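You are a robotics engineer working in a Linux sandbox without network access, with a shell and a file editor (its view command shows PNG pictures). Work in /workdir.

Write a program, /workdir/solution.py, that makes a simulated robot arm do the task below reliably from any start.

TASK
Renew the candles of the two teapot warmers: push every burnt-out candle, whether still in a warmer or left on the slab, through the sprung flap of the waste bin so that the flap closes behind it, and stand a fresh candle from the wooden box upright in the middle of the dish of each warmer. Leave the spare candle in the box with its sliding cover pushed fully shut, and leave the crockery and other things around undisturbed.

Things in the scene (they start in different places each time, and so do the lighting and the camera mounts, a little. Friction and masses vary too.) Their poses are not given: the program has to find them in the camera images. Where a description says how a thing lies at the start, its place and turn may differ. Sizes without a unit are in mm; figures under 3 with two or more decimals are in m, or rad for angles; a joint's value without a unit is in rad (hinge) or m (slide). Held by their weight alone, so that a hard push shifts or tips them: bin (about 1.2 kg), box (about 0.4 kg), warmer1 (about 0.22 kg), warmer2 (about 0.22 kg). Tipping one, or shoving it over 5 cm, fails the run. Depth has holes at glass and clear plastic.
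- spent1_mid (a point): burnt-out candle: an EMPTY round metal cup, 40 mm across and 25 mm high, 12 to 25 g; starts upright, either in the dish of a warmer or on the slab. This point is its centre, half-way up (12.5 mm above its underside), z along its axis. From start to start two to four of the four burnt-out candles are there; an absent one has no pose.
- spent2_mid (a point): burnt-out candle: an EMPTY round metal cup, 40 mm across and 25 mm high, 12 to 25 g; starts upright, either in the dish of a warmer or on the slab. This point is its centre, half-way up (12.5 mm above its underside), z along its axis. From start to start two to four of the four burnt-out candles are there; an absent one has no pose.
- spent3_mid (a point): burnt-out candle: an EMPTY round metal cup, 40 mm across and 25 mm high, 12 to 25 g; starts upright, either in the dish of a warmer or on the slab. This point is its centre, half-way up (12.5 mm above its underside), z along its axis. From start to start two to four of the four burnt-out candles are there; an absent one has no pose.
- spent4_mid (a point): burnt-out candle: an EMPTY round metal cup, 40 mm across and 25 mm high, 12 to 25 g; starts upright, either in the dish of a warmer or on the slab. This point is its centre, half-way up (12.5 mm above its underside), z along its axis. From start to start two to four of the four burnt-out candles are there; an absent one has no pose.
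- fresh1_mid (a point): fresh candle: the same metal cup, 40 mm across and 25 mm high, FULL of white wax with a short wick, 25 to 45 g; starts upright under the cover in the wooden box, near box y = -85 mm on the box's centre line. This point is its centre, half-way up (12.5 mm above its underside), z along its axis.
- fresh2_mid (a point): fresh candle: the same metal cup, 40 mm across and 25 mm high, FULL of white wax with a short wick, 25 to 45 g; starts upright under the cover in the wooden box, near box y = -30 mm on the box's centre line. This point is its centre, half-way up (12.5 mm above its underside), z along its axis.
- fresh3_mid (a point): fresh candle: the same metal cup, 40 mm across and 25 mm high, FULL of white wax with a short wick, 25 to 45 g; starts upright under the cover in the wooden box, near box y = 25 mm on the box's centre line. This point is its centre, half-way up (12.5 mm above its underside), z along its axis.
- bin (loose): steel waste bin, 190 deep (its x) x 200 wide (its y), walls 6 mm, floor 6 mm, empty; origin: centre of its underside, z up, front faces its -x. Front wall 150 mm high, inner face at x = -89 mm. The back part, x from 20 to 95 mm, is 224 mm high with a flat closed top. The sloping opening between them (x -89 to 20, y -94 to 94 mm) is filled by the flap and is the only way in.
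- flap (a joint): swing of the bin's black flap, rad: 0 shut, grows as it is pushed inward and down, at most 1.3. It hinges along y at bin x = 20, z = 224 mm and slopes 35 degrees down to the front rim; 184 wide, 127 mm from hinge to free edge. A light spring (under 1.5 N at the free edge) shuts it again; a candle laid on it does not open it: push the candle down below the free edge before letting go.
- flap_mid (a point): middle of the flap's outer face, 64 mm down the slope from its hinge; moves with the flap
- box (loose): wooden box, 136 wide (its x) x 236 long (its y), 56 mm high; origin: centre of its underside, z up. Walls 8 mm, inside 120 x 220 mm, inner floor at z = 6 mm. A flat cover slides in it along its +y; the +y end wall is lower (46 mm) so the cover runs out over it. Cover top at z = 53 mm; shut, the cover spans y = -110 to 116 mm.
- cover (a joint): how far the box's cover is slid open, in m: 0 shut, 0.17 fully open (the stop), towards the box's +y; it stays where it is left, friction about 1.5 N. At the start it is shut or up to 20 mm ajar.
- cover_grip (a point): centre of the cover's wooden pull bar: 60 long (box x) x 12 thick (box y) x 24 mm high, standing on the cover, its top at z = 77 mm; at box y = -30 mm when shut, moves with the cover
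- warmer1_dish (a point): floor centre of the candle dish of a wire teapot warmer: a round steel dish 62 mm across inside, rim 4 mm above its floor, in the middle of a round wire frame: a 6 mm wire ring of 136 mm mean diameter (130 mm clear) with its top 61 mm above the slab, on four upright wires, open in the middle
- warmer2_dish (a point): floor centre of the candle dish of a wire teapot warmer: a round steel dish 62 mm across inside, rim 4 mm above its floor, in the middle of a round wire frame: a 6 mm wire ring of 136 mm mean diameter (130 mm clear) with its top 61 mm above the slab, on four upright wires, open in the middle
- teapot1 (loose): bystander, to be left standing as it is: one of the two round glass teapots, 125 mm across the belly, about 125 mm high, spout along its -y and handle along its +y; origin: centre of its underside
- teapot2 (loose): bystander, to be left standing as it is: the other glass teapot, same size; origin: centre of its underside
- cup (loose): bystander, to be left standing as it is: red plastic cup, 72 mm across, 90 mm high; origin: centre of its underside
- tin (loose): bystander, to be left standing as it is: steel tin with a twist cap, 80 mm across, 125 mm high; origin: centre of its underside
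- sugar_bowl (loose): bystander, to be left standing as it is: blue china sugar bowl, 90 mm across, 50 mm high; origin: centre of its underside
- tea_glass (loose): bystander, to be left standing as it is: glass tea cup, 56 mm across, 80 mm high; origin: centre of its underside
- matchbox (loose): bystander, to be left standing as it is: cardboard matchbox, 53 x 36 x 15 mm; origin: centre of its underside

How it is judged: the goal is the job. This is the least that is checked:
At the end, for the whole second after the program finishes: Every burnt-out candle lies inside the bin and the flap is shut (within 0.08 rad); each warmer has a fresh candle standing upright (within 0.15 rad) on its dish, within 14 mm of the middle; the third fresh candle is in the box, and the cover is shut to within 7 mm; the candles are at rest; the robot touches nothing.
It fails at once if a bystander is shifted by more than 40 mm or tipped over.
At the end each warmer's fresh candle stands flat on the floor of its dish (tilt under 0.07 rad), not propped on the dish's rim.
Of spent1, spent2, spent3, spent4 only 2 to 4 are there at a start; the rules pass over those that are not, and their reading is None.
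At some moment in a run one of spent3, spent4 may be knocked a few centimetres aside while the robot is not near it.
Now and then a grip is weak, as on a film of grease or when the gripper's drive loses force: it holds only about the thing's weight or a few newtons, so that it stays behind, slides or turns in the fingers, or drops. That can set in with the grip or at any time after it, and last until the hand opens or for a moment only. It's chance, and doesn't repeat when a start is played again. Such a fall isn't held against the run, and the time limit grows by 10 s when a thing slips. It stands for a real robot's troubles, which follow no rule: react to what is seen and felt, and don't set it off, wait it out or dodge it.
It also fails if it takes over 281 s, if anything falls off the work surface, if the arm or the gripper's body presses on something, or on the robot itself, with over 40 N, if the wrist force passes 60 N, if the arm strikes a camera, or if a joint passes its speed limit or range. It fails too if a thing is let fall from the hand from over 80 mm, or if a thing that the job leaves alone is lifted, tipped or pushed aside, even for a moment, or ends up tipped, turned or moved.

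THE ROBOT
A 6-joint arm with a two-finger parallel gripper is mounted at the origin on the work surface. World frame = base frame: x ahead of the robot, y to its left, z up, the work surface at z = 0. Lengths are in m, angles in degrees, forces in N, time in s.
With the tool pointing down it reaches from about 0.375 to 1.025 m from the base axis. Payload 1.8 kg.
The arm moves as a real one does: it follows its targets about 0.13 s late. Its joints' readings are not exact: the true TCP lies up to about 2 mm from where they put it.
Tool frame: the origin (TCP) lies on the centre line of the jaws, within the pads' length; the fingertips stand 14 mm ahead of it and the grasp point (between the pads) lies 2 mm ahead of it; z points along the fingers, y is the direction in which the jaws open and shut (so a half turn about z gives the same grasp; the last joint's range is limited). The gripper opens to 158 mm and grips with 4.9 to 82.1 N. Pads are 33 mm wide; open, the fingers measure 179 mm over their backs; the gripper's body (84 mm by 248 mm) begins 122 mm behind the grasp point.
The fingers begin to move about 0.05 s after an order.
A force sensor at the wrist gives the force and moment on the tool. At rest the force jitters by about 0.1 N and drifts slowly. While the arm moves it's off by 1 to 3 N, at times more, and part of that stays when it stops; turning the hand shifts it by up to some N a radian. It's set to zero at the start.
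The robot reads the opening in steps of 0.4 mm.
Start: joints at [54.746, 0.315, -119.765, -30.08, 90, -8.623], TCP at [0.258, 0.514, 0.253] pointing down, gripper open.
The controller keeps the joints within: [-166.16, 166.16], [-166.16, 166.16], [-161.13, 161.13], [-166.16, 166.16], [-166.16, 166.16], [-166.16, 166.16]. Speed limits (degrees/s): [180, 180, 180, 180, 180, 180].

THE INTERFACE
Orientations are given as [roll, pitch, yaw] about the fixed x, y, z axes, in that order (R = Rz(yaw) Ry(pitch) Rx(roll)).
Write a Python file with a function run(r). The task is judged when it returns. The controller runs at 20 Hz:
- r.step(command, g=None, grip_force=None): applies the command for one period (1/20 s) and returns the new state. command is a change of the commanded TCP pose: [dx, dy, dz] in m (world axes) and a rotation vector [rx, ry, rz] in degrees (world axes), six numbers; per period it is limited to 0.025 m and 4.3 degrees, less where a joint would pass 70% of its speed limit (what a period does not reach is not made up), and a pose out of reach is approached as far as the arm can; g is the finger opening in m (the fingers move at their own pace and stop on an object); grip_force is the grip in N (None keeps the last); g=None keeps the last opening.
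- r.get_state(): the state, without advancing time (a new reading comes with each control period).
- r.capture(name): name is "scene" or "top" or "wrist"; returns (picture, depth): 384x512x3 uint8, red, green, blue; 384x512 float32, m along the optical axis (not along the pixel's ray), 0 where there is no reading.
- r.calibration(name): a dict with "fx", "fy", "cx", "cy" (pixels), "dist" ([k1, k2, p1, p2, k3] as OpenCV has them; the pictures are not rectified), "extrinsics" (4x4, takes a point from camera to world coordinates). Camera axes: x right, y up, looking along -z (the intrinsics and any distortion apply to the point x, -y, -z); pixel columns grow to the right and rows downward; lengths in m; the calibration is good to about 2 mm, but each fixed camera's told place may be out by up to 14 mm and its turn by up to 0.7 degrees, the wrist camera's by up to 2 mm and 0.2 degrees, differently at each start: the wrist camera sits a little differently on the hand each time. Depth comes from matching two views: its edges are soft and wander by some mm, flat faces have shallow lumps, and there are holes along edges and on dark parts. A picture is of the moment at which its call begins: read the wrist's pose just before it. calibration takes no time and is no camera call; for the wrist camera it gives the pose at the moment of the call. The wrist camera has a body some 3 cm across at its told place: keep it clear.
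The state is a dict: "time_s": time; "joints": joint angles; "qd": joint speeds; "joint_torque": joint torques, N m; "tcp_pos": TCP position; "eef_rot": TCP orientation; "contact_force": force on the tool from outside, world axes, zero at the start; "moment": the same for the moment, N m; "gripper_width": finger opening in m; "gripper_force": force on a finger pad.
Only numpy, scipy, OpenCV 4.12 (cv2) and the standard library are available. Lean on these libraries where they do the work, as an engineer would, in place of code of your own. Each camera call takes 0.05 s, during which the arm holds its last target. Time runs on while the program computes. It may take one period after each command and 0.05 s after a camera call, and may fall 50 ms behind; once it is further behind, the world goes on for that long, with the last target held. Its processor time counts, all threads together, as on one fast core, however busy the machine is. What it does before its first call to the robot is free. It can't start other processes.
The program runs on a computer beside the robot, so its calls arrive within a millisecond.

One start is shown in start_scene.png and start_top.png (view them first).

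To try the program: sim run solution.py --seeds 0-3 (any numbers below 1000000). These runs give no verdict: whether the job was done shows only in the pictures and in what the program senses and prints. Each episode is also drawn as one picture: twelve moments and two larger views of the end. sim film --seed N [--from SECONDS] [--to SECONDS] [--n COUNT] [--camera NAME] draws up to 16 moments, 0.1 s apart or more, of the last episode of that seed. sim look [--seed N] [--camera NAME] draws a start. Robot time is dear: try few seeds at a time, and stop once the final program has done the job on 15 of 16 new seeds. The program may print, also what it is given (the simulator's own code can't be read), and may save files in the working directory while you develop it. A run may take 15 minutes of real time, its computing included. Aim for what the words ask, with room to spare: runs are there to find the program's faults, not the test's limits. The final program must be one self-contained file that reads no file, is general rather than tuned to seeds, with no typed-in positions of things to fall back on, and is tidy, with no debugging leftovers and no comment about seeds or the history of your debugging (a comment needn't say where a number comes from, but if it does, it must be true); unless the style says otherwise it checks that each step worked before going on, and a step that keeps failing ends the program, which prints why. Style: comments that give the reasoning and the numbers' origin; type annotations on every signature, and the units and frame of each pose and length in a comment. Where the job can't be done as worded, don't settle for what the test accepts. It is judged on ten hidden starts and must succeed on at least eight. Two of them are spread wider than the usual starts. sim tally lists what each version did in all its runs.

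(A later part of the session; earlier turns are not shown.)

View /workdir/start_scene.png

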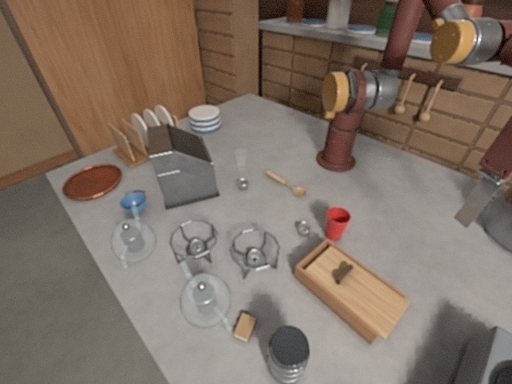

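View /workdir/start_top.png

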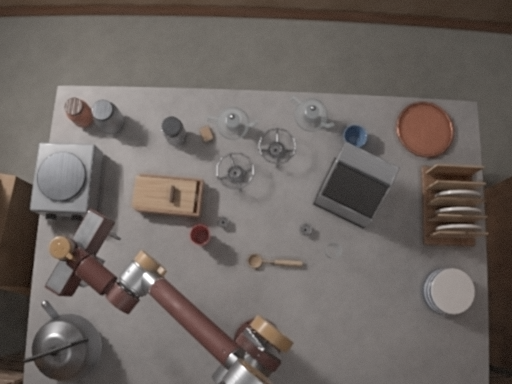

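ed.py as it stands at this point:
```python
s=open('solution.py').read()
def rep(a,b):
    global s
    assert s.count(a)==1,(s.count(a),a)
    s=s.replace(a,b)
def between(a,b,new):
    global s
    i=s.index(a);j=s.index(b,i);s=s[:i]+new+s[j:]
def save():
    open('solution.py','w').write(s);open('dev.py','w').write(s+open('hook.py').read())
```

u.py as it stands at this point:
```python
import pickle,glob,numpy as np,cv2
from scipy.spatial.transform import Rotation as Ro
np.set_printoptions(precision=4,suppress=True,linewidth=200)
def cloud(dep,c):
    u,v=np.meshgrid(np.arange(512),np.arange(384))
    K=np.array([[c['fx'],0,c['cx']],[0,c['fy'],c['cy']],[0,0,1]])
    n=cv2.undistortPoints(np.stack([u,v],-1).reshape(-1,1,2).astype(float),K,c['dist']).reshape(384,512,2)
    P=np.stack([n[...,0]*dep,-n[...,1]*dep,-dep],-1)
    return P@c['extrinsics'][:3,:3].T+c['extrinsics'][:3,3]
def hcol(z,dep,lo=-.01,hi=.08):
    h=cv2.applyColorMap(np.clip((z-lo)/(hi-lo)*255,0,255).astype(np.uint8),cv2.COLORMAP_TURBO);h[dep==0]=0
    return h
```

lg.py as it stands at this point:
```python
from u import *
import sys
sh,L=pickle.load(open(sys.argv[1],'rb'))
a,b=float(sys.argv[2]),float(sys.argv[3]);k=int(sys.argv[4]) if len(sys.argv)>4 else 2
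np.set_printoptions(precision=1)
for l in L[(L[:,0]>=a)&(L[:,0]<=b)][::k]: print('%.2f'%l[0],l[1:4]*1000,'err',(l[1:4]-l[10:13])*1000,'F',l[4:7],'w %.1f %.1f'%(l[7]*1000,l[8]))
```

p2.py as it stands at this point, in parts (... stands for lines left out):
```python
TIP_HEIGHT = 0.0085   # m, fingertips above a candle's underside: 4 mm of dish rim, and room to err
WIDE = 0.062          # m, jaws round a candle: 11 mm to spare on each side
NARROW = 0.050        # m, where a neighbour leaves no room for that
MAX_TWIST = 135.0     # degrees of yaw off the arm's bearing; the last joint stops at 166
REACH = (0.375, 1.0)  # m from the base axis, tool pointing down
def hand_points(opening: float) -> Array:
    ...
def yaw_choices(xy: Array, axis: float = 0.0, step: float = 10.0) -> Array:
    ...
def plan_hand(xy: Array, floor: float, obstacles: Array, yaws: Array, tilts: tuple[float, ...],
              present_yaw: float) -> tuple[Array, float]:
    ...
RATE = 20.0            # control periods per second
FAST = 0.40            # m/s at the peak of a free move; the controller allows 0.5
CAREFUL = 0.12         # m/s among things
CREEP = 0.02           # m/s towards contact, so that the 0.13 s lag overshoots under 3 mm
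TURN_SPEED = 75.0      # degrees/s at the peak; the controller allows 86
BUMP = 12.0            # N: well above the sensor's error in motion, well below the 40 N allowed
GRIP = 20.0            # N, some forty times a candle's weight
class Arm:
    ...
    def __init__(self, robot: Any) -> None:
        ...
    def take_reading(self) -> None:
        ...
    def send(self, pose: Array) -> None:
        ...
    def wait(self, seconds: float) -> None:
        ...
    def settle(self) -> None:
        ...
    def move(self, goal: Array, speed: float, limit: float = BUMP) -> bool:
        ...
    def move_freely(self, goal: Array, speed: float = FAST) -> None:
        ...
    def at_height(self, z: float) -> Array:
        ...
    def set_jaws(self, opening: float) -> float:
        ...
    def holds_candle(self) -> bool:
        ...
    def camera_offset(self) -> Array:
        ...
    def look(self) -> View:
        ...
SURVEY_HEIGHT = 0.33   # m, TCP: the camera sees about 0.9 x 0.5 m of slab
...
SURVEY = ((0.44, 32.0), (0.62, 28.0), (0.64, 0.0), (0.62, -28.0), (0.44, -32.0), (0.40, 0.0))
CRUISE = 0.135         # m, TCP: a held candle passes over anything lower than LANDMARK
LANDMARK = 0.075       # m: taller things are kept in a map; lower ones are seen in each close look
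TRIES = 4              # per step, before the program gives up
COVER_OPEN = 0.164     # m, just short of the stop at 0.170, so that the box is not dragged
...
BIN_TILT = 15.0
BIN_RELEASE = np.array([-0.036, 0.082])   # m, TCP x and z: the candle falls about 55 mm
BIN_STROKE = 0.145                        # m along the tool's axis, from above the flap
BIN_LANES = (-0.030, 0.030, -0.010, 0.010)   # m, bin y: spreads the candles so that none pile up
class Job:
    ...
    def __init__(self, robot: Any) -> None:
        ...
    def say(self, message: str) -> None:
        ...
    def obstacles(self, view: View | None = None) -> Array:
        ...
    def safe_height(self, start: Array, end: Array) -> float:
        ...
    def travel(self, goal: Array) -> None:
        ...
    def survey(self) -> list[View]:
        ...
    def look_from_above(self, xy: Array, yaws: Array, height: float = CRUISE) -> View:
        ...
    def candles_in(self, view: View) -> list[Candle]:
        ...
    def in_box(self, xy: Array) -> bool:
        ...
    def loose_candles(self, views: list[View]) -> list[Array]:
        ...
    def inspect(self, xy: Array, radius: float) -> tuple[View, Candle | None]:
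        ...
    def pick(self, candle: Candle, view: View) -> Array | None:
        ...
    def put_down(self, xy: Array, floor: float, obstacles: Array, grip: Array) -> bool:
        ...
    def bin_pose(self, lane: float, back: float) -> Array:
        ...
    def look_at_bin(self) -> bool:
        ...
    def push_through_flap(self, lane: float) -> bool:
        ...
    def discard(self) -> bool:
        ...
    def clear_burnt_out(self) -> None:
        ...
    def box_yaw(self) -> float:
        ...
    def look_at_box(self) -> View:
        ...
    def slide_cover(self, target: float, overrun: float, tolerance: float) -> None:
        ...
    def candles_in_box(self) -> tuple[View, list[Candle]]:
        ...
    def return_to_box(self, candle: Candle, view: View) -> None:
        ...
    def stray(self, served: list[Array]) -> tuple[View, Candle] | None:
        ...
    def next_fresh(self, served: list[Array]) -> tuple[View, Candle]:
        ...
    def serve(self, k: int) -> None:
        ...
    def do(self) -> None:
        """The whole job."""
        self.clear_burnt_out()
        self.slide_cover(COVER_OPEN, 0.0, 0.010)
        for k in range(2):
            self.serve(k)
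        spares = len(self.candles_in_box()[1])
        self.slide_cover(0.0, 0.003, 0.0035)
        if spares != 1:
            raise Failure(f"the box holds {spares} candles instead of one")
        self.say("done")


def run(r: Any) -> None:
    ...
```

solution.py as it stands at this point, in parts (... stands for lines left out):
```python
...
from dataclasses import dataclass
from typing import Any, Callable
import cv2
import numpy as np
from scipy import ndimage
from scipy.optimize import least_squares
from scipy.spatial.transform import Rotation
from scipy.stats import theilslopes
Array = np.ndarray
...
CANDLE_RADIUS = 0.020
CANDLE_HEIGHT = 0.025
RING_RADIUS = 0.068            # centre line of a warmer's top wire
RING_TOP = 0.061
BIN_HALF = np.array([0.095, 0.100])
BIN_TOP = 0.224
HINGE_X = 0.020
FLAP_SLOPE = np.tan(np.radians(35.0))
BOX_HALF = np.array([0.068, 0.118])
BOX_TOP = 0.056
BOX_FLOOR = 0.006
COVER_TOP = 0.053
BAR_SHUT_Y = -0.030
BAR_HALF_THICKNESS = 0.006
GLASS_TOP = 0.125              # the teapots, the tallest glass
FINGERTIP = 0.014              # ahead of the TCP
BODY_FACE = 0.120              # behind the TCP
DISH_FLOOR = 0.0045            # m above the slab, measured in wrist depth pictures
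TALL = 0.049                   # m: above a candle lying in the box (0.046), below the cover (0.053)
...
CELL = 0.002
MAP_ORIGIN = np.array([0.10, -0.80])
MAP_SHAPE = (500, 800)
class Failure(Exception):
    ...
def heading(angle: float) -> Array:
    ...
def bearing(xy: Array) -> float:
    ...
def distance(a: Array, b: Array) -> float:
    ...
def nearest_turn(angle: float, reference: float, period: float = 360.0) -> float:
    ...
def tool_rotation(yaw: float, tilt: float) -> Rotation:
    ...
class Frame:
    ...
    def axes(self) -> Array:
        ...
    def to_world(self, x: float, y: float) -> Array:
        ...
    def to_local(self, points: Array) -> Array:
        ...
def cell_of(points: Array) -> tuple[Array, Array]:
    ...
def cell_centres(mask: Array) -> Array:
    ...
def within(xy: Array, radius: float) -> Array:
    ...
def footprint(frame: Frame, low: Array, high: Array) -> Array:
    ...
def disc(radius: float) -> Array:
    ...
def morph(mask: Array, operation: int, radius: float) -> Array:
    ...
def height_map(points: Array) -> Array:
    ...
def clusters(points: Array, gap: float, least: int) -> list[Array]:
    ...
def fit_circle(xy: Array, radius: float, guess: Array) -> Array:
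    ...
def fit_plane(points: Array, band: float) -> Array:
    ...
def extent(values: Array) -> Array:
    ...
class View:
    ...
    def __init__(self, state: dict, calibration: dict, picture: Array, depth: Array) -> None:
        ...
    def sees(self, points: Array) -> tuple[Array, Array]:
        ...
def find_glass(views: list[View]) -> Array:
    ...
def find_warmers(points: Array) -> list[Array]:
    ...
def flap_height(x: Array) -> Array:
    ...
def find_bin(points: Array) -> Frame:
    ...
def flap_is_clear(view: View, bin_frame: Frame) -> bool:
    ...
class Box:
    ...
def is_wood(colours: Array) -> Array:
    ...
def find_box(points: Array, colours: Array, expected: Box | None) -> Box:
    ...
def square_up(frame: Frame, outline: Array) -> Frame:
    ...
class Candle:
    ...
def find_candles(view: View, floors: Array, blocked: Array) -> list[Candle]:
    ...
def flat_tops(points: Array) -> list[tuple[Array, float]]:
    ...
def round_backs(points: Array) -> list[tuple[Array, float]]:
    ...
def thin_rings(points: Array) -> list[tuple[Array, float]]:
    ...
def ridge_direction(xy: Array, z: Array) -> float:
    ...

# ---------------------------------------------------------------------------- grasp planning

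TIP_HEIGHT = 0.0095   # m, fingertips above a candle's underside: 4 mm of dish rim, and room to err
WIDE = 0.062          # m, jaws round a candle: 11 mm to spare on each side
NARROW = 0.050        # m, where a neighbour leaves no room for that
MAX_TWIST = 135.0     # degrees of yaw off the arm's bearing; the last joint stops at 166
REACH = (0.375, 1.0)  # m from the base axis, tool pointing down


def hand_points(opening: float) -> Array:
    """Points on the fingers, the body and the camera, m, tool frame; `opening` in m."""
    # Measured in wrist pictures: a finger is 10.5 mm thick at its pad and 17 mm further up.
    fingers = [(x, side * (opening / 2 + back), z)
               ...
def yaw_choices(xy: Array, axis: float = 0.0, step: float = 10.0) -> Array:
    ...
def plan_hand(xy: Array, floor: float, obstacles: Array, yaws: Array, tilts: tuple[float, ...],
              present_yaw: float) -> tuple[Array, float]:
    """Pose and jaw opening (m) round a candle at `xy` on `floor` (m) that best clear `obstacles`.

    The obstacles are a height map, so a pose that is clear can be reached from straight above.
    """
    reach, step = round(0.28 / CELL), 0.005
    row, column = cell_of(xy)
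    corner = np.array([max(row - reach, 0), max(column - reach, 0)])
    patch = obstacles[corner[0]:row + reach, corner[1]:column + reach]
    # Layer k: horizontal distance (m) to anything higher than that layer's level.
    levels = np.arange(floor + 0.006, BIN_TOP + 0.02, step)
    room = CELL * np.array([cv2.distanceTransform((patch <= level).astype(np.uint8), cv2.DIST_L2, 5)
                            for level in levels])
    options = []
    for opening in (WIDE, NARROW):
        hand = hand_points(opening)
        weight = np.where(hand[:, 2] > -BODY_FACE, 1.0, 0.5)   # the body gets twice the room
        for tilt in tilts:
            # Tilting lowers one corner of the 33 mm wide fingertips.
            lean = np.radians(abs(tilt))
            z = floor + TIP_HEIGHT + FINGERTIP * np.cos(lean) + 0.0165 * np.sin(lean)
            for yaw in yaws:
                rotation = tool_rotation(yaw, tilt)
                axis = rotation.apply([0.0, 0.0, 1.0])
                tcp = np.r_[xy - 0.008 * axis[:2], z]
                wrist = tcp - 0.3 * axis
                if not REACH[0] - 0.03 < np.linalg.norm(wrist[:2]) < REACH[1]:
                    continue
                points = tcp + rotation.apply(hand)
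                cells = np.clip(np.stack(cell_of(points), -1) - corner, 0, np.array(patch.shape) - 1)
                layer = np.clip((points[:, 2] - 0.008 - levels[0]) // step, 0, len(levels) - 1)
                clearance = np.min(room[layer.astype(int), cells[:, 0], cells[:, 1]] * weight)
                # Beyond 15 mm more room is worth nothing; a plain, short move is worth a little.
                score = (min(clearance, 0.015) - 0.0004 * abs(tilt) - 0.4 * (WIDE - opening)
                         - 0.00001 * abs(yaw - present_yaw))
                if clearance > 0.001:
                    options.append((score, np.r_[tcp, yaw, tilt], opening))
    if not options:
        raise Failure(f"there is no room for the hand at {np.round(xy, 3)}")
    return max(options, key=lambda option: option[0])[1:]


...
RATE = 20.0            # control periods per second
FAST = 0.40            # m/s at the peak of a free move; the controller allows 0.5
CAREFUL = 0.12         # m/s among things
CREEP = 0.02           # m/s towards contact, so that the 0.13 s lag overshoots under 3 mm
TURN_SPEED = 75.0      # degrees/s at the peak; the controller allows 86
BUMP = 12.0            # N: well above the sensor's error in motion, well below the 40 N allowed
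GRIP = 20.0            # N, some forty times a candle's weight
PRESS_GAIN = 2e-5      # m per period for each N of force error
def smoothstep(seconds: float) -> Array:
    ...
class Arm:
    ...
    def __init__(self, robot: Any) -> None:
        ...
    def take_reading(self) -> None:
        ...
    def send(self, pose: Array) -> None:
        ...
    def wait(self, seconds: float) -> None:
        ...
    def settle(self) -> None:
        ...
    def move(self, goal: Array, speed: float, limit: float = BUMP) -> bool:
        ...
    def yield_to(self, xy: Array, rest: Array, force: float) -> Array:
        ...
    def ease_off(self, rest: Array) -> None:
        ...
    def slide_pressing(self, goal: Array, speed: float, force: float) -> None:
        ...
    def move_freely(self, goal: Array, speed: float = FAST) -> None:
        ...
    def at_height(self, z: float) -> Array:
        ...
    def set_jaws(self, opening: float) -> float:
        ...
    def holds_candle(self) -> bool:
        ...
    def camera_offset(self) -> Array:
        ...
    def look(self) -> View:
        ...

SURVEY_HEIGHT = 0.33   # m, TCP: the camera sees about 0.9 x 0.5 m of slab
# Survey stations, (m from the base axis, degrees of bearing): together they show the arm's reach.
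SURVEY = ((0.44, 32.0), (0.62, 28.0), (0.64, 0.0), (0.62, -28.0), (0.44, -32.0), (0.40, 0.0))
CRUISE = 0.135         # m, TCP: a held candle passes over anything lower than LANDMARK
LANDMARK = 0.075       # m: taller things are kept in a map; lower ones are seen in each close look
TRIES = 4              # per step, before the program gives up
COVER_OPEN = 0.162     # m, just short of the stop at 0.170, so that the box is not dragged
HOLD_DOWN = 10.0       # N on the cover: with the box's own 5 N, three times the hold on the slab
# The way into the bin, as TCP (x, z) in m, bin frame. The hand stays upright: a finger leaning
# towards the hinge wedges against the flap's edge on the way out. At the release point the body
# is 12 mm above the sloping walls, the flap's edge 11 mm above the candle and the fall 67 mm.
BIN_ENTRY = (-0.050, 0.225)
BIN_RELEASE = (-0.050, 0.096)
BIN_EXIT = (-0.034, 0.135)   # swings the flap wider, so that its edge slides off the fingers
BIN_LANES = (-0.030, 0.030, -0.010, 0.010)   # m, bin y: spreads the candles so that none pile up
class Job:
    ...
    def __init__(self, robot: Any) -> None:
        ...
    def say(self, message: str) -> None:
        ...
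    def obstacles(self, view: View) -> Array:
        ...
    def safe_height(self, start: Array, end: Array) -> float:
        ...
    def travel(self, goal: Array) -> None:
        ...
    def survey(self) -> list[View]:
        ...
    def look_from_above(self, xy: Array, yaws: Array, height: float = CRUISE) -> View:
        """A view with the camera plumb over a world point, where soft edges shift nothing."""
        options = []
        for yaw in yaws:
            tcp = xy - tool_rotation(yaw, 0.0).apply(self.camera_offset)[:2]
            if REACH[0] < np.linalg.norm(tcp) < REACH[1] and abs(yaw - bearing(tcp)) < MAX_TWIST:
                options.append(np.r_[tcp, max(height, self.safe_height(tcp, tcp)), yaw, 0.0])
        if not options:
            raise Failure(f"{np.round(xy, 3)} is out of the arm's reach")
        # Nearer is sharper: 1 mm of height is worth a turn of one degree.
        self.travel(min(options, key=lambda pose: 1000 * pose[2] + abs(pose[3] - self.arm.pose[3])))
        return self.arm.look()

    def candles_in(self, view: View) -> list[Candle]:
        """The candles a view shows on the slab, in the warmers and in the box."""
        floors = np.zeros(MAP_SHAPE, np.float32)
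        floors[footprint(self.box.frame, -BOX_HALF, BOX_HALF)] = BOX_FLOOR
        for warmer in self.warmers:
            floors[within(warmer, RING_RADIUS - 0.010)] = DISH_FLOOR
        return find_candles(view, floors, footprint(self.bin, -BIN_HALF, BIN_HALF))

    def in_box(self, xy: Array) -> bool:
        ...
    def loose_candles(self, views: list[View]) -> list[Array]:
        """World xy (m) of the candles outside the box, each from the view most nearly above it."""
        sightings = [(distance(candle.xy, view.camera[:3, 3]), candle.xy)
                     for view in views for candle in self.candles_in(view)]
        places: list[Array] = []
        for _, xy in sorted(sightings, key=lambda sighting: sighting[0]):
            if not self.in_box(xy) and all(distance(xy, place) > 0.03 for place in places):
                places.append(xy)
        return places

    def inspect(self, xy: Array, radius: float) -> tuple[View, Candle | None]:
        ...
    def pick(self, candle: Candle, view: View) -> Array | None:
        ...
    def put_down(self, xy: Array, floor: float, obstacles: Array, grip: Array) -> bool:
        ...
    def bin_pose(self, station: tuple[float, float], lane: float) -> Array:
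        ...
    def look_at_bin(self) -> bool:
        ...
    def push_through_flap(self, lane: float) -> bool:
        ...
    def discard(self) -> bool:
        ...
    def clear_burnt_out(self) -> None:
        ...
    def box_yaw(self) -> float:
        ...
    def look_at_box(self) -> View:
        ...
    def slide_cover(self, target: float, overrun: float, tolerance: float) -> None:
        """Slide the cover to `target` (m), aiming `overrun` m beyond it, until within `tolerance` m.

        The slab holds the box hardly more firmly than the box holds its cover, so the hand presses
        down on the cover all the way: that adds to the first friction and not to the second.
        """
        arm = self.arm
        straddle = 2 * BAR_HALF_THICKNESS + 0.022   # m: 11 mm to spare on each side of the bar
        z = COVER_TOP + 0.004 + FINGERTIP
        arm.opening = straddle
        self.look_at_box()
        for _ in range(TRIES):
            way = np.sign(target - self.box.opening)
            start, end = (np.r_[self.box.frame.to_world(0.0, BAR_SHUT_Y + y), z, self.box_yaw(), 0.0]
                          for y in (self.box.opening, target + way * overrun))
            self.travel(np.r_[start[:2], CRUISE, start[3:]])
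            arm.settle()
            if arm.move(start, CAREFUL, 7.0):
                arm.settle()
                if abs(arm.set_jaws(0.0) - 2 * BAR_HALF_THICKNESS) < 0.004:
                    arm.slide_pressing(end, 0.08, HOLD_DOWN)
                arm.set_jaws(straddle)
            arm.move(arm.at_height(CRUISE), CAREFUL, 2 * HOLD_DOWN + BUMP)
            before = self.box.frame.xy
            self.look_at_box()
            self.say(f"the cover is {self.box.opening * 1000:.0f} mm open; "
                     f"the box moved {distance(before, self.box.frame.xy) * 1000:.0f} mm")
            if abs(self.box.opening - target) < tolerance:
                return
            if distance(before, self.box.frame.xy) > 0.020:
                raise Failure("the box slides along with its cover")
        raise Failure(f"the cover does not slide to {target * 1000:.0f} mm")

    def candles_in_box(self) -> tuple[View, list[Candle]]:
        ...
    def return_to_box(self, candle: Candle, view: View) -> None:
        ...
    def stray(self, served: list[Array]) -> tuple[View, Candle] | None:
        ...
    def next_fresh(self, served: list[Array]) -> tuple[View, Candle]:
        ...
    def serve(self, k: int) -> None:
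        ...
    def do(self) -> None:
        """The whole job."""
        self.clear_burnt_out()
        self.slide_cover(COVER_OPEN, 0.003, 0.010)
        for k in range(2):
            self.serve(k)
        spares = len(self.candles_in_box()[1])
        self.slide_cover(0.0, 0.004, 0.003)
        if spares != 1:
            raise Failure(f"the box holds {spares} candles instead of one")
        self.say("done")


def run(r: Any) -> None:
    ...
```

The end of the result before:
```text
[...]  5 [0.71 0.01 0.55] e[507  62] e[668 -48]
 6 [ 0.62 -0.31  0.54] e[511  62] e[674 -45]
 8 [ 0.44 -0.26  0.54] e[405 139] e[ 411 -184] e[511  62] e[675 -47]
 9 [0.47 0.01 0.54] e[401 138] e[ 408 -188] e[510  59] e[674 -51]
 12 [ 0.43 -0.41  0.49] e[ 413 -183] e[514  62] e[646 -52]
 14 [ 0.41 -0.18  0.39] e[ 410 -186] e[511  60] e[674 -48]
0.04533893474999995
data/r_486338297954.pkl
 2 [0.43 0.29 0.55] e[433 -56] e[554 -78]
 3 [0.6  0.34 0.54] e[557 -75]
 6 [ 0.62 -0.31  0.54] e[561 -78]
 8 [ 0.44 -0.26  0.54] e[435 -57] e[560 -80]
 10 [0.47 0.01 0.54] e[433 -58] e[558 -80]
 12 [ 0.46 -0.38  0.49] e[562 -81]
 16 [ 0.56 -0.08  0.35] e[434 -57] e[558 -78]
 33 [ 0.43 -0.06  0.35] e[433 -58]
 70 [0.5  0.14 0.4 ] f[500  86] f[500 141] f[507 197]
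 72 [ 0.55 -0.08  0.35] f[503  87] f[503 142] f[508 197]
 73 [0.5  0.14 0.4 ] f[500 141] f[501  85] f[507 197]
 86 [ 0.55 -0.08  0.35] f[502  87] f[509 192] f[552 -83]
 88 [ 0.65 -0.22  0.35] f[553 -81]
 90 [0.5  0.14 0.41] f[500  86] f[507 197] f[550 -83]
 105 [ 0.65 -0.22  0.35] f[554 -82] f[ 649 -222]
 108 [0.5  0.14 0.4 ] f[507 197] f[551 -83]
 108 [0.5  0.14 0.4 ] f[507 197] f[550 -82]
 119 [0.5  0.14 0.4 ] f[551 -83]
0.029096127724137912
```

```bash
cd /workdir; python3 - <<'E'
from ed import *
rep('''        for _, xy in sorted(sightings, key=lambda sighting: sighting[0]):
            if not self.in_box(xy) and all(distance(xy, place) > 0.03 for place in places):
''','''        for offset, xy in sorted(sightings, key=lambda sighting: sighting[0]):
            # Seen from far aside, the smear behind a warmer's wires can pass for a cup.
            if offset < 0.35 and not self.in_box(xy) and all(distance(xy, p) > 0.03 for p in places):
''')
save()
E
cat >> hook.py <<'E'
    L=np.array(w.log)
    weak=L[(L[:,9]==0)&(L[:,7]>.008)&(L[:,7]<.045)&(L[:,8]<12),0]
    print('      weak at',np.round(weak,1).tolist()[:1]+[round(float(b),1) for a,b in zip(weak,weak[1:]) if b-a>1], len(weak),'maxJ',np.abs(L[:,15:]).max(0).round())
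E
python3 -c "from ed import *;save()"; sim run dev.py --seeds 5-7
```

```text
seed 5: ran (140.93 s, 1.43 s of it while the program computed)
  peaks (forces smoothed over 0.04 s; joint_speed as a share of its limit): {'wrist_N': 20.12, 'joint_speed': 0.53}
  printed:
          loose [[0.572, -0.247], [0.376, -0.2], [0.552, 0.06]] W [[0.552, 0.06], [0.57, -0.246]] bin [ 0.443 -0.401] -42 box [0.405 0.339] 354
          plan [ 0.572 -0.248  0.028 50.     0.   ] 0.062
      28.4 s  a burnt-out candle is in the bin
          plan [  0.441  -0.215   0.027 -80.     15.   ] 0.062
      47.3 s  a burnt-out candle is in the bin
          plan [  0.548   0.06    0.028 -30.      0.   ] 0.062
      64.5 s  a burnt-out candle is in the bin
          loose [] W [[0.55, 0.06], [0.569, -0.245]] bin [ 0.443 -0.402] -42 box [0.405 0.339] 354
      88.3 s  the cover is 168 mm open; the box moved 4 mm
          plan [ 0.404  0.311  0.03  50.     0.   ] 0.062
          plan [ 0.551  0.06   0.028 30.     0.   ] 0.062
     105.5 s  a fresh candle stands 1.7 mm from the middle of warmer 1
          plan [ 0.407  0.37   0.03  80.     0.   ] 0.062
          plan [ 0.57  -0.245  0.028 60.     0.   ] 0.062
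     126.6 s  a fresh candle stands 0.9 mm from the middle of warmer 2
     139.6 s  the cover is 0 mm open; the box moved 5 mm
     139.6 s  done
    data/r_712755948252.pkl
          weak at [1.1, 18.7, 37.9, 54.7, 66.0, 81.6, 95.8, 114.0, 132.2] 16 maxJ [ 55.  31. 153.  97.  90.  91.]
seed 6: ran (157.02 s, 1.47 s of it while the program computed)
  peaks (forces smoothed over 0.04 s; joint_speed as a share of its limit): {'wrist_N': 19.76, 'joint_speed': 0.52}
  printed:
          loose [[0.51, 0.059], [0.668, -0.048], [0.411, -0.184], [0.401, 0.138]] W [[0.513, 0.066], [0.669, -0.045]] bin [ 0.448 -0.422] -39 box [0.465 0.313] 357
          plan [  0.41   -0.185   0.024 -50.      0.   ] 0.062
      28.1 s  a burnt-out candle is in the bin
          plan [  0.671  -0.046   0.028 -40.      0.   ] 0.062
      45.1 s  a burnt-out candle is in the bin
          plan [ 0.507  0.06   0.028 30.     0.   ] 0.062
      63.4 s  a burnt-out candle is in the bin
          plan [   0.411    0.174    0.024 -100.       0.   ] 0.062
      83.2 s  a burnt-out candle is in the bin
          loose [] W [[0.512, 0.065], [0.668, -0.043]] bin [ 0.449 -0.422] -39 box [0.465 0.313] 357
     107.2 s  the cover is 169 mm open; the box moved 3 mm
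          plan [ 0.47   0.282  0.03  50.     0.   ] 0.062
          plan [ 0.512  0.065  0.028 40.     0.   ] 0.062
     123.8 s  a fresh candle stands 1.2 mm from the middle of warmer 1
          plan [  0.465   0.344   0.03  -90.      0.   ] 0.062
          plan [   0.669   -0.043    0.028 -110.       0.   ] 0.062
     142.5 s  a fresh candle stands 1.1 mm from the middle of warmer 2
     155.7 s  the cover is 0 mm open; the box moved 5 mm
     155.7 s  done
    data/r_725595821975.pkl
          weak at [1.1, 18.5, 35.7, 53.4, 72.7, 84.7, 100.2, 114.2, 131.9, 148.4] 17 maxJ [ 55.  36. 152.  78.  90. 118.]
seed 7: ran (160.07 s, 1.52 s of it while the program computed)
  peaks (forces smoothed over 0.04 s; joint_speed as a share of its limit): {'wrist_N': 14.17, 'joint_speed': 0.53}
  printed:
          loose [[0.594, -0.27], [0.384, -0.188], [0.403, 0.124], [0.557, -0.093]] W [[0.551, -0.093], [0.596, -0.266]] bin [ 0.44  -0.428] -44 box [0.484 0.295] 5
          plan [   0.594   -0.269    0.028 -120.       0.   ] 0.062
      27.8 s  a burnt-out candle is in the bin
          plan [  0.383  -0.19    0.024 -90.      0.   ] 0.062
      45.4 s  a burnt-out candle is in the bin
          plan [ 0.558 -0.091  0.028 10.     0.   ] 0.062
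      62.4 s  a burnt-out candle is in the bin
          plan [ 0.353  0.099  0.024 20.     0.   ] 0.062
      83.0 s  a burnt-out candle is in the bin
          loose [] W [[0.551, -0.093], [0.597, -0.265]] bin [ 0.44 -0.43] -44 box [0.484 0.295] 5
     105.6 s  the cover is 161 mm open; the box moved 1 mm
          plan [ 0.483  0.267  0.03  90.     0.   ] 0.05
          plan [ 0.551 -0.093  0.028 90.     0.   ] 0.062
     124.2 s  a fresh candle stands 0.4 mm from the middle of warmer 1
          plan [  0.477   0.329   0.03  -80.      0.   ] 0.062
          plan [   0.597   -0.265    0.028 -140.       0.   ] 0.062
     145.0 s  a fresh candle stands 0.3 mm from the middle of warmer 2
     158.7 s  the cover is 2 mm open; the box moved 3 mm
     158.7 s  done
    data/r_722132300714.pkl
          weak at [1.1, 18.1, 35.9, 53.2, 73.1, 84.5, 99.2, 113.9, 133.7, 151.6] 17 maxJ [ 56.  37. 159.  85.  90. 126.]
seed 5 drawn, picture: /workdir/pics/film_22_5.png
seed 6 drawn, picture: /workdir/pics/film_22_6.png
seed 7 drawn, picture: /workdir/pics/film_22_7.png
3 run
```

```bash
cd /workdir; cat > pk.py <<'E'
from u import *
import sys
for f in sys.argv[1:]:
    sh,L=pickle.load(open(f,'rb'));F=np.linalg.norm(L[:,4:7]-[0,0,-1.3],axis=1);print(f)
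    i=np.flatnonzero(F>5)
    for g in np.split(i,np.flatnonzero(np.diff(i)>15)+1):
        if len(g):k=g[F[g].argmax()];print('  t %.1f-%.1f peak %.1f at %.2f'%(L[g[0],0],L[g[-1],0],F[k],L[k,0]),L[k,1:4].round(3),L[k,4:7].round(1),'w',L[k,7].round(3))
E
python3 pk.py data/r_712755948252.pkl data/r_725595821975.pkl data/r_722132300714.pkl
python3 - <<'E'
from u import *
from scipy.optimize import least_squares
sh,L=pickle.load(open('data/r_722132300714.pkl','rb'))
L=L[20:];r=np.hypot(L[:,1],L[:,2]);z=L[:,3];j=np.radians(L[:,17])
k=np.argmin(j);print(L[k,0],r[k],z[k],L[k,15:])
f=lambda p:np.hypot(np.sqrt(r**2-p[0]**2)-p[1],z-p[2])-np.sqrt(p[3]**2+p[4]**2+2*p[3]*p[4]*np.cos(j))
s=least_squares(f,[.08,.1,0,.45,.4],loss='cauchy',f_scale=.002);p=s.x;print(p,np.std(s.fun))
for zz in (.024,.075,.135,.19,.33): print(zz,[round(float(np.degrees(np.arccos(np.clip(((np.sqrt(rr**2-p[0]**2)-p[1])**2+(zz-p[2])**2-p[3]**2-p[4]**2)/(2*p[3]*p[4]),-1,1))))) for rr in (.30,.32,.34,.36,.375,.4)])
E
python3 lg.py data/r_712755948252.pkl 81.5 87 3
```

```text
data/r_712755948252.pkl
  t 82.1-85.9 peak 22.4 at 82.47 [0.397 0.323 0.069] [-8.3 -1.9 19.4] w 0.012
  t 101.9-102.0 peak 8.5 at 101.86 [0.551 0.06  0.027] [-4.5 -0.1  5.9] w 0.04
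  t 121.4-121.8 peak 6.2 at 121.48 [ 0.571 -0.246  0.028] [-1.2  0.2  4.7] w 0.04
  t 132.7-137.1 peak 13.2 at 133.43 [0.419 0.478 0.072] [ 3.3  0.6 11.5] w 0.012
data/r_725595821975.pkl
  t 100.8-104.5 peak 21.2 at 101.15 [0.46  0.286 0.069] [-8.3 -2.6 18. ] w 0.012
  t 120.3-120.4 peak 6.0 at 120.38 [0.514 0.065 0.028] [-0.9 -0.4  4.6] w 0.04
  t 138.6-139.4 peak 8.6 at 138.67 [ 0.671 -0.043  0.028] [-2.3 -0.6  6.9] w 0.04
  t 148.9-153.3 peak 13.8 at 149.52 [0.472 0.451 0.071] [ 2.   1.3 12.3] w 0.012
data/r_722132300714.pkl
  t 47.0-47.0 peak 5.0 at 46.95 [ 0.364 -0.374  0.274] [-3.  -4.  -1.5] w 0.062
  t 99.7-103.0 peak 13.7 at 101.33 [0.479 0.345 0.071] [-4.4 -2.7 11.4] w 0.012
  t 120.5-121.1 peak 8.6 at 120.58 [ 0.553 -0.093  0.028] [-1.4 -0.1  7.1] w 0.04
  t 141.0-141.8 peak 8.1 at 141.06 [ 0.599 -0.266  0.028] [-1.4 -0.1  6.7] w 0.04
  t 152.2-156.3 peak 15.6 at 152.77 [0.474 0.431 0.071] [-1.4  1.1 14.2] w 0.012
73.675 0.365082186583156 0.03853631328435797 [   1.9509   10.7259 -159.3967  -79.7331   90.1168  -17.9936]
[-0.0001  0.2049  0.0139  0.4614  0.4124] 0.001599956939768787
0.024 [169, 166, 163, 161, 158, 155]
0.075 [167, 164, 162, 159, 157, 154]
0.135 [161, 159, 157, 155, 153, 150]
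0.19 [154, 153, 151, 149, 148, 146]
0.33 [136, 135, 134, 133, 132, 130]
81.52 [397.5 320.8  69.4] err [-1.1 -0.4 -1.6] F [ 0.2 -0.5 -1. ] w 34.1 0.0
81.67 [397.  320.6  69. ] err [-1.6 -0.6 -2. ] F [-0.1 -0.5 -1.3] w 27.4 0.0
81.82 [396.8 321.   69. ] err [-1.8 -0.2 -2. ] F [-0.5 -0.5 -0.6] w 11.8 20.0
81.97 [396.8 321.1  69.1] err [-1.8 -0.2 -1.7] F [ 0.1 -0.1 -1.4] w 11.8 20.0
82.12 [396.8 321.2  69. ] err [-1.8  0.  -1.3] F [-3.2 -2.   6.7] w 11.8 20.0
82.27 [396.9 321.8  69. ] err [-1.8  0.  -1.2] F [-4.8 -1.6  9.9] w 11.8 20.0
82.42 [396.9 322.4  68.9] err [-2.  -2.  -1.3] F [-6.8 -1.5 16.1] w 11.8 20.0
82.57 [397.3 324.8  68.9] err [-2.3 -4.1 -1.8] F [-8.5 -1.1 15.9] w 11.8 20.0
82.72 [398.7 329.   69. ] err [-1.6 -6.2 -2.1] F [-4.9 -2.   9.5] w 11.8 20.0
82.87 [399.5 336.1  69. ] err [-1.8 -7.1 -2.2] F [-5.8 -2.3  9.9] w 11.8 20.0
83.02 [400.4 344.5  69. ] err [-2.  -7.7 -2.3] F [-6.  -2.5 10.2] w 11.8 20.0
83.17 [401.9 354.   69. ] err [-1.8 -8.4 -2.4] F [-5.2 -1.9  9.7] w 11.8 20.0
83.32 [403.1 364.6  69. ] err [-1.9 -8.6 -2.4] F [-5.4 -1.7 10.2] w 11.8 20.0
83.47 [404.3 375.8  69.1] err [-2.  -8.8 -2.5] F [-5.3 -1.5 10.3] w 11.8 20.0
83.62 [406.1 387.2  69.1] err [-1.7 -9.1 -2.6] F [-5.3 -1.1  9.8] w 11.8 20.0
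83.77 [407.4 399.   69.1] err [-1.8 -9.  -2.6] F [-5.4 -1.8  9.6] w 11.8 20.0
83.92 [408.8 410.8  69.1] err [-1.9 -8.8 -2.7] F [-6.  -1.3 10.7] w 11.8 20.0
84.07 [410.4 422.   69.2] err [-1.7 -8.7 -2.7] F [-5.3 -2.   9.2] w 11.8 20.0
84.22 [412.2 432.4  69.2] err [-1.1 -8.7 -2.8] F [-3.8 -2.3  8.6] w 11.8 20.0
84.37 [413.6 442.3  69.2] err [-0.8 -8.2 -2.8] F [-4.  -2.3  8.8] w 11.8 20.0
84.52 [414.6 451.3  69.2] err [-0.8 -7.5 -2.8] F [-4.3 -1.7  9.3] w 11.8 20.0
84.67 [415.5 459.   69.2] err [-0.8 -6.7 -2.8] F [-5.  -2.1  9.5] w 11.8 20.0
84.82 [416.3 465.1  69.3] err [-0.7 -5.8 -2.8] F [-4.6 -1.9  9.4] w 11.8 20.0
84.97 [416.8 469.4  69.3] err [-0.6 -4.8 -2.9] F [-4.8 -1.8  9.8] w 11.8 20.0
85.12 [417.  471.5  69.3] err [-0.5 -3.8 -3. ] F [-4.5 -1.5  9.4] w 11.8 20.0
85.27 [417.1 472.3  69.3] err [-0.5 -4.1 -3. ] F [-4.6 -1.7  9.3] w 11.8 20.0
85.42 [417.2 473.6  69.2] err [-0.6 -4.2 -3.1] F [-4.4 -1.8  9. ] w 11.8 20.0
85.57 [417.4 475.1  69.3] err [-0.6 -4.2 -3.1] F [-4.6 -1.5  8.8] w 11.8 20.0
85.72 [418.7 474.7  68.8] err [ 0.7 -5.1 -3.6] F [-0.1 -2.3  4.6] w 28.2 2.6
85.87 [418.3 475.5  68.9] err [ 0.2 -4.3 -3.5] F [ 1.1 -2.4  2. ] w 33.7 1.9
86.02 [417.  476.7  68.9] err [-1.  -3.1 -3.4] F [ 0.7 -2.9  2.2] w 34.1 1.7
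86.17 [415.5 477.7  69.1] err [-2.5 -2.1 -9. ] F [ 2.1 -0.8  0. ] w 34.1 0.6
86.32 [412.3 477.6  77.5] err [ -5.7  -2.2 -14.6] F [ 0.3 -0.1 -2.8] w 34.1 0.0
86.47 [414.8 479.9  98. ] err [ -3.3   0.1 -11.5] F [ 0.3  0.  -1.2] w 34.1 0.0
86.62 [415.1 480.1 116. ] err [-3.   0.3 -9.2] F [-0.5  0.7 -1.4] w 34.1 0.0
86.77 [415.7 480.  129.1] err [-2.4  0.2 -5.2] F [ 0.3 -0.2 -0.6] w 34.1 0.0
86.92 [414.9 478.9 133.5] err [-0.2  4.4 -3.2] F [ 0.7 -0.3 -2.6] w 34.1 0.0
```

```bash
cd /workdir; python3 - <<'E'
from ed import *
rep("""                wrist = tcp - 0.3 * axis
                if not REACH[0] - 0.03 < np.linalg.norm(wrist[:2]) < REACH[1]:
""","""                # Reach is a matter of where the wrist is: tilting gets at a candle near the base.
                wrist = tcp - 0.35 * axis
                if not REACH[0] < np.linalg.norm(wrist[:2]) < REACH[1]:
""")
rep("REACH = (0.375, 1.0)  # m from the base axis, tool pointing down","REACH = (0.38, 1.0)   # m from the base axis, tool pointing down; just inside the stated reach")
between("        options = []\n        for yaw in yaws:\n            tcp = xy - tool","    def candles_in(",'''        options = []
        for yaw in yaws:
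            plumb = xy - tool_rotation(yaw, 0.0).apply(self.camera_offset)[:2]
            tcp = np.clip(np.linalg.norm(plumb), *REACH) * heading(bearing(plumb))
            z = max(height, self.safe_height(tcp, tcp))
            # Near and plumb is best; 1 mm of either is worth a turn of one degree.
            cost = 1000 * (z + distance(tcp, plumb)) + abs(yaw - self.arm.pose[3])
            options.append((cost, np.r_[tcp, z, yaw, 0.0]))
        self.travel(min(options, key=lambda option: option[0])[1])
        return self.arm.look()

''')
rep("z = COVER_TOP + 0.004 + FINGERTIP","z = COVER_TOP + 0.006 + FINGERTIP")
rep("self.slide_cover(COVER_OPEN, 0.003, 0.010)","self.slide_cover(COVER_OPEN, 0.0, 0.010)")
rep("COVER_OPEN = 0.162 ","COVER_OPEN = 0.161 ")
save()
E
cat > drop.py <<'E'

_step0=_R.step
def _step(s,c,g=None,f=None):
    if not hasattr(s,'rng'):
        s.rng=np.random.default_rng(int(abs(s.r.calibration('top')['extrinsics'][0,3])*1e6)+SALT)
        s.plan={'s':[int(s.rng.integers(0,2)),s.rng.uniform(*TS)],'f':[int(s.rng.integers(0,2)),s.rng.uniform(*TF)]}
        s.n={'s':-1,'f':-1}; s.stage='s'; s.t0=None; s.until=-1
    st=s.r.get_state();t=st['time_s']
    if g==0 and .009<st['gripper_width']<.014 and st['gripper_force']>10: s.stage='f'
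    hold=g==0 and .02<st['gripper_width']<.045 and st['gripper_force']>10
    if hold and s.t0 is None: s.t0=t; s.n[s.stage]+=1
    if g>0 or st['gripper_width']<.01: s.t0=None
    p=s.plan[s.stage]
    if s.t0 is not None and s.n[s.stage]==p[0] and t-s.t0>p[1]:
        print('   DROP %.1f'%t,st['tcp_pos'].round(3)); p[0]=-9; s.until=t+.25
    if t<s.until: g=.047
    return _step0(s,c,g,f)
_R.step=_step
E
mk(){ cat dev.py > devd.py; echo "SALT=$1;TS=$2;TF=$3" >> devd.py; cat drop.py >> devd.py; }; mk 0 "(2.5,6.2)" "(1.2,4.8)"; sim run devd.py --seeds 10-13 | grep -v 'drawn\|weak at'
```

```text
seed 10: ran (174.7 s, 1.65 s of it while the program computed)
  peaks (forces smoothed over 0.04 s; joint_speed as a share of its limit): {'wrist_N': 16.75, 'joint_speed': 0.48}
  printed:
          loose [[0.421, -0.164], [0.552, -0.065], [0.67, -0.202]] W [[0.556, -0.067], [0.673, -0.205]] bin [ 0.464 -0.406] -47 box [0.477 0.345] 4
          plan [  0.421  -0.165   0.024 -50.      0.   ] 0.062
      26.8 s  a burnt-out candle is in the bin
          plan [  0.669  -0.203   0.028 -10.      0.   ] 0.062
       DROP 37.8 [ 0.453 -0.35   0.279]
      39.0 s  the candle slipped on the way
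          plan [  0.553  -0.063   0.028 -40.      0.   ] 0.062
      55.2 s  a burnt-out candle is in the bin
          loose [[0.279, -0.175]] W [[0.556, -0.067], [0.674, -0.204]] bin [ 0.465 -0.408] -47 box [0.477 0.345] 4
          plan [   0.282   -0.176    0.027 -150.      15.   ] 0.062
      84.6 s  a burnt-out candle is in the bin
          loose [] W [[0.556, -0.067], [0.674, -0.204]] bin [ 0.465 -0.408] -47 box [0.477 0.345] 4
     108.3 s  the cover is 157 mm open; the box moved 4 mm
          plan [ 0.476  0.317  0.03  90.     0.   ] 0.05
          plan [ 0.555 -0.067  0.028 90.     0.   ] 0.062
       DROP 121.5 [ 0.556 -0.067  0.063]
          plan [  0.546  -0.064   0.028 -30.      0.   ] 0.062
          plan [  0.555  -0.069   0.028 -60.      0.   ] 0.062
     141.0 s  a fresh candle stands 1.0 mm from the middle of warmer 1
          plan [ 0.488  0.267  0.03  90.     0.   ] 0.062
          plan [ 0.674 -0.204  0.028 80.     0.   ] 0.062
     160.2 s  a fresh candle stands 1.3 mm from the middle of warmer 2
     173.3 s  the cover is -0 mm open; the box moved 3 mm
     173.3 s  done
    data/r_878374853173.pkl
seed 11: ran (130.38 s, 1.38 s of it while the program computed)
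  peaks (forces smoothed over 0.04 s; joint_speed as a share of its limit): {'wrist_N': 21.23, 'joint_speed': 0.61}
  printed:
          loose [[0.419, -0.076], [0.517, 0.113], [0.534, -0.106]] W [[0.513, 0.113], [0.527, -0.103]] bin [ 0.402 -0.306] -51 box [0.425 0.311] 354
          plan [  0.42   -0.073   0.024 -40.      0.   ] 0.062
       DROP 21.7 [ 0.348 -0.287  0.226]
      22.3 s  the candle slipped on the way
          plan [ 0.534 -0.102  0.028 30.     0.   ] 0.062
      39.6 s  a burnt-out candle is in the bin
          plan [  0.513   0.115   0.028 -80.      0.   ] 0.062
      56.5 s  a burnt-out candle is in the bin
          loose [] W [[0.511, 0.115], [0.527, -0.1]] bin [ 0.402 -0.307] -51 box [0.425 0.311] 354
      80.5 s  the cover is 157 mm open; the box moved 3 mm
          plan [ 0.423  0.281  0.03  80.     0.   ] 0.05
          plan [ 0.512  0.114  0.028 40.     0.   ] 0.062
       DROP 92.6 [0.512 0.114 0.047]
      96.9 s  a fresh candle stands 0.8 mm from the middle of warmer 1
          plan [ 0.411  0.233  0.03  80.     0.   ] 0.062
          plan [ 0.53  -0.102  0.028 70.     0.   ] 0.062
     116.3 s  a fresh candle stands 1.4 mm from the middle of warmer 2
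     129.0 s  the cover is 0 mm open; the box moved 6 mm
     129.0 s  done
    data/r_848935098755.pkl
seed 12: ran (167.17 s, 1.47 s of it while the program computed)
  peaks (forces smoothed over 0.04 s; joint_speed as a share of its limit): {'wrist_N': 16.62, 'joint_speed': 0.59}
  printed:
          loose [[0.643, -0.244], [0.472, -0.092], [0.402, 0.167], [0.621, -0.075]] W [[0.622, -0.082], [0.639, -0.251]] bin [ 0.434 -0.376] -45 box [0.567 0.32 ] 354
          plan [   0.641   -0.246    0.028 -130.       0.   ] 0.062
      28.2 s  a burnt-out candle is in the bin
          plan [  0.473  -0.093   0.024 -50.      0.   ] 0.062
       DROP 40.8 [ 0.419 -0.319  0.147]
      43.5 s  the candle slipped on the way
          plan [   0.621   -0.077    0.028 -100.       0.   ] 0.062
      60.6 s  a burnt-out candle is in the bin
          plan [  0.474   0.175   0.024 -90.      0.   ] 0.062
      79.9 s  a burnt-out candle is in the bin
          loose [] W [[0.622, -0.082], [0.639, -0.25]] bin [ 0.433 -0.376] -46 box [0.567 0.32 ] 354
     103.7 s  the cover is 158 mm open; the box moved 4 mm
          plan [  0.56    0.298   0.03  -90.      0.   ] 0.05
     113.8 s  the candle slipped on being lifted
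          plan [ 0.559  0.298  0.03  50.     0.   ] 0.062
          plan [ 0.621 -0.082  0.028 50.     0.   ] 0.062
     132.0 s  a fresh candle stands 2.5 mm from the middle of warmer 1
          plan [ 0.571  0.348  0.03  80.     0.   ] 0.062
          plan [ 0.64  -0.249  0.028 60.     0.   ] 0.062
     152.1 s  a fresh candle stands 0.6 mm from the middle of warmer 2
     165.8 s  the cover is 0 mm open; the box moved 3 mm
     165.8 s  done
    data/r_882703043463.pkl
seed 13: ran (193.58 s, 1.88 s of it while the program computed)
  peaks (forces smoothed over 0.04 s; joint_speed as a share of its limit): {'wrist_N': 18.7, 'joint_speed': 0.59}
  printed:
          loose [[0.442, -0.023], [0.57, 0.006], [0.522, -0.187], [0.419, -0.093]] W [[0.522, -0.191], [0.567, 0.012]] bin [ 0.5  -0.41] -42 box [0.398 0.252] 353
          plan [  0.519  -0.185   0.028 -60.      0.   ] 0.062
       DROP 21.1 [ 0.494 -0.253  0.272]
      22.6 s  the candle slipped on the way
          plan [ 0.418 -0.092  0.024 30.     0.   ] 0.062
      40.2 s  a burnt-out candle is in the bin
          plan [  0.442  -0.022   0.024 -30.      0.   ] 0.062
      56.7 s  a burnt-out candle is in the bin
          plan [  0.567   0.009   0.028 -70.      0.   ] 0.062
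      73.1 s  a burnt-out candle is in the bin
          loose [] W [[0.522, -0.19], [0.565, 0.013]] bin [ 0.501 -0.41 ] -43 box [0.398 0.252] 353
      96.4 s  the cover is 158 mm open; the box moved 1 mm
          plan [ 0.395  0.222  0.03  70.     0.   ] 0.05
          plan [ 0.523 -0.19   0.028 80.     0.   ] 0.062
       DROP 108.2 [ 0.482 -0.056  0.137]
     109.0 s  the candle slipped on the way
          loose [[0.499, -0.096]] W [[0.524, -0.19], [0.565, 0.013]] bin [ 0.501 -0.41 ] -43 box [0.396 0.254] 353
     124.7 s  a fresh candle has fallen over: it becomes the spare
          plan [  0.501  -0.097   0.024 -78.276   0.   ] 0.062
          plan [  0.392   0.224   0.03  -80.      0.   ] 0.05
          plan [ 0.388  0.17   0.03  80.     0.   ] 0.062
          plan [  0.521  -0.189   0.028 100.      0.   ] 0.062
     160.8 s  a fresh candle stands 1.9 mm from the middle of warmer 1
          plan [ 0.401  0.278  0.03  80.     0.   ] 0.062
          plan [ 0.567  0.013  0.028 80.     0.   ] 0.062
     179.4 s  a fresh candle stands 2.7 mm from the middle of warmer 2
     192.2 s  the cover is 0 mm open; the box moved 7 mm
     192.2 s  done
    data/r_906211723063.pkl
4 run
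```

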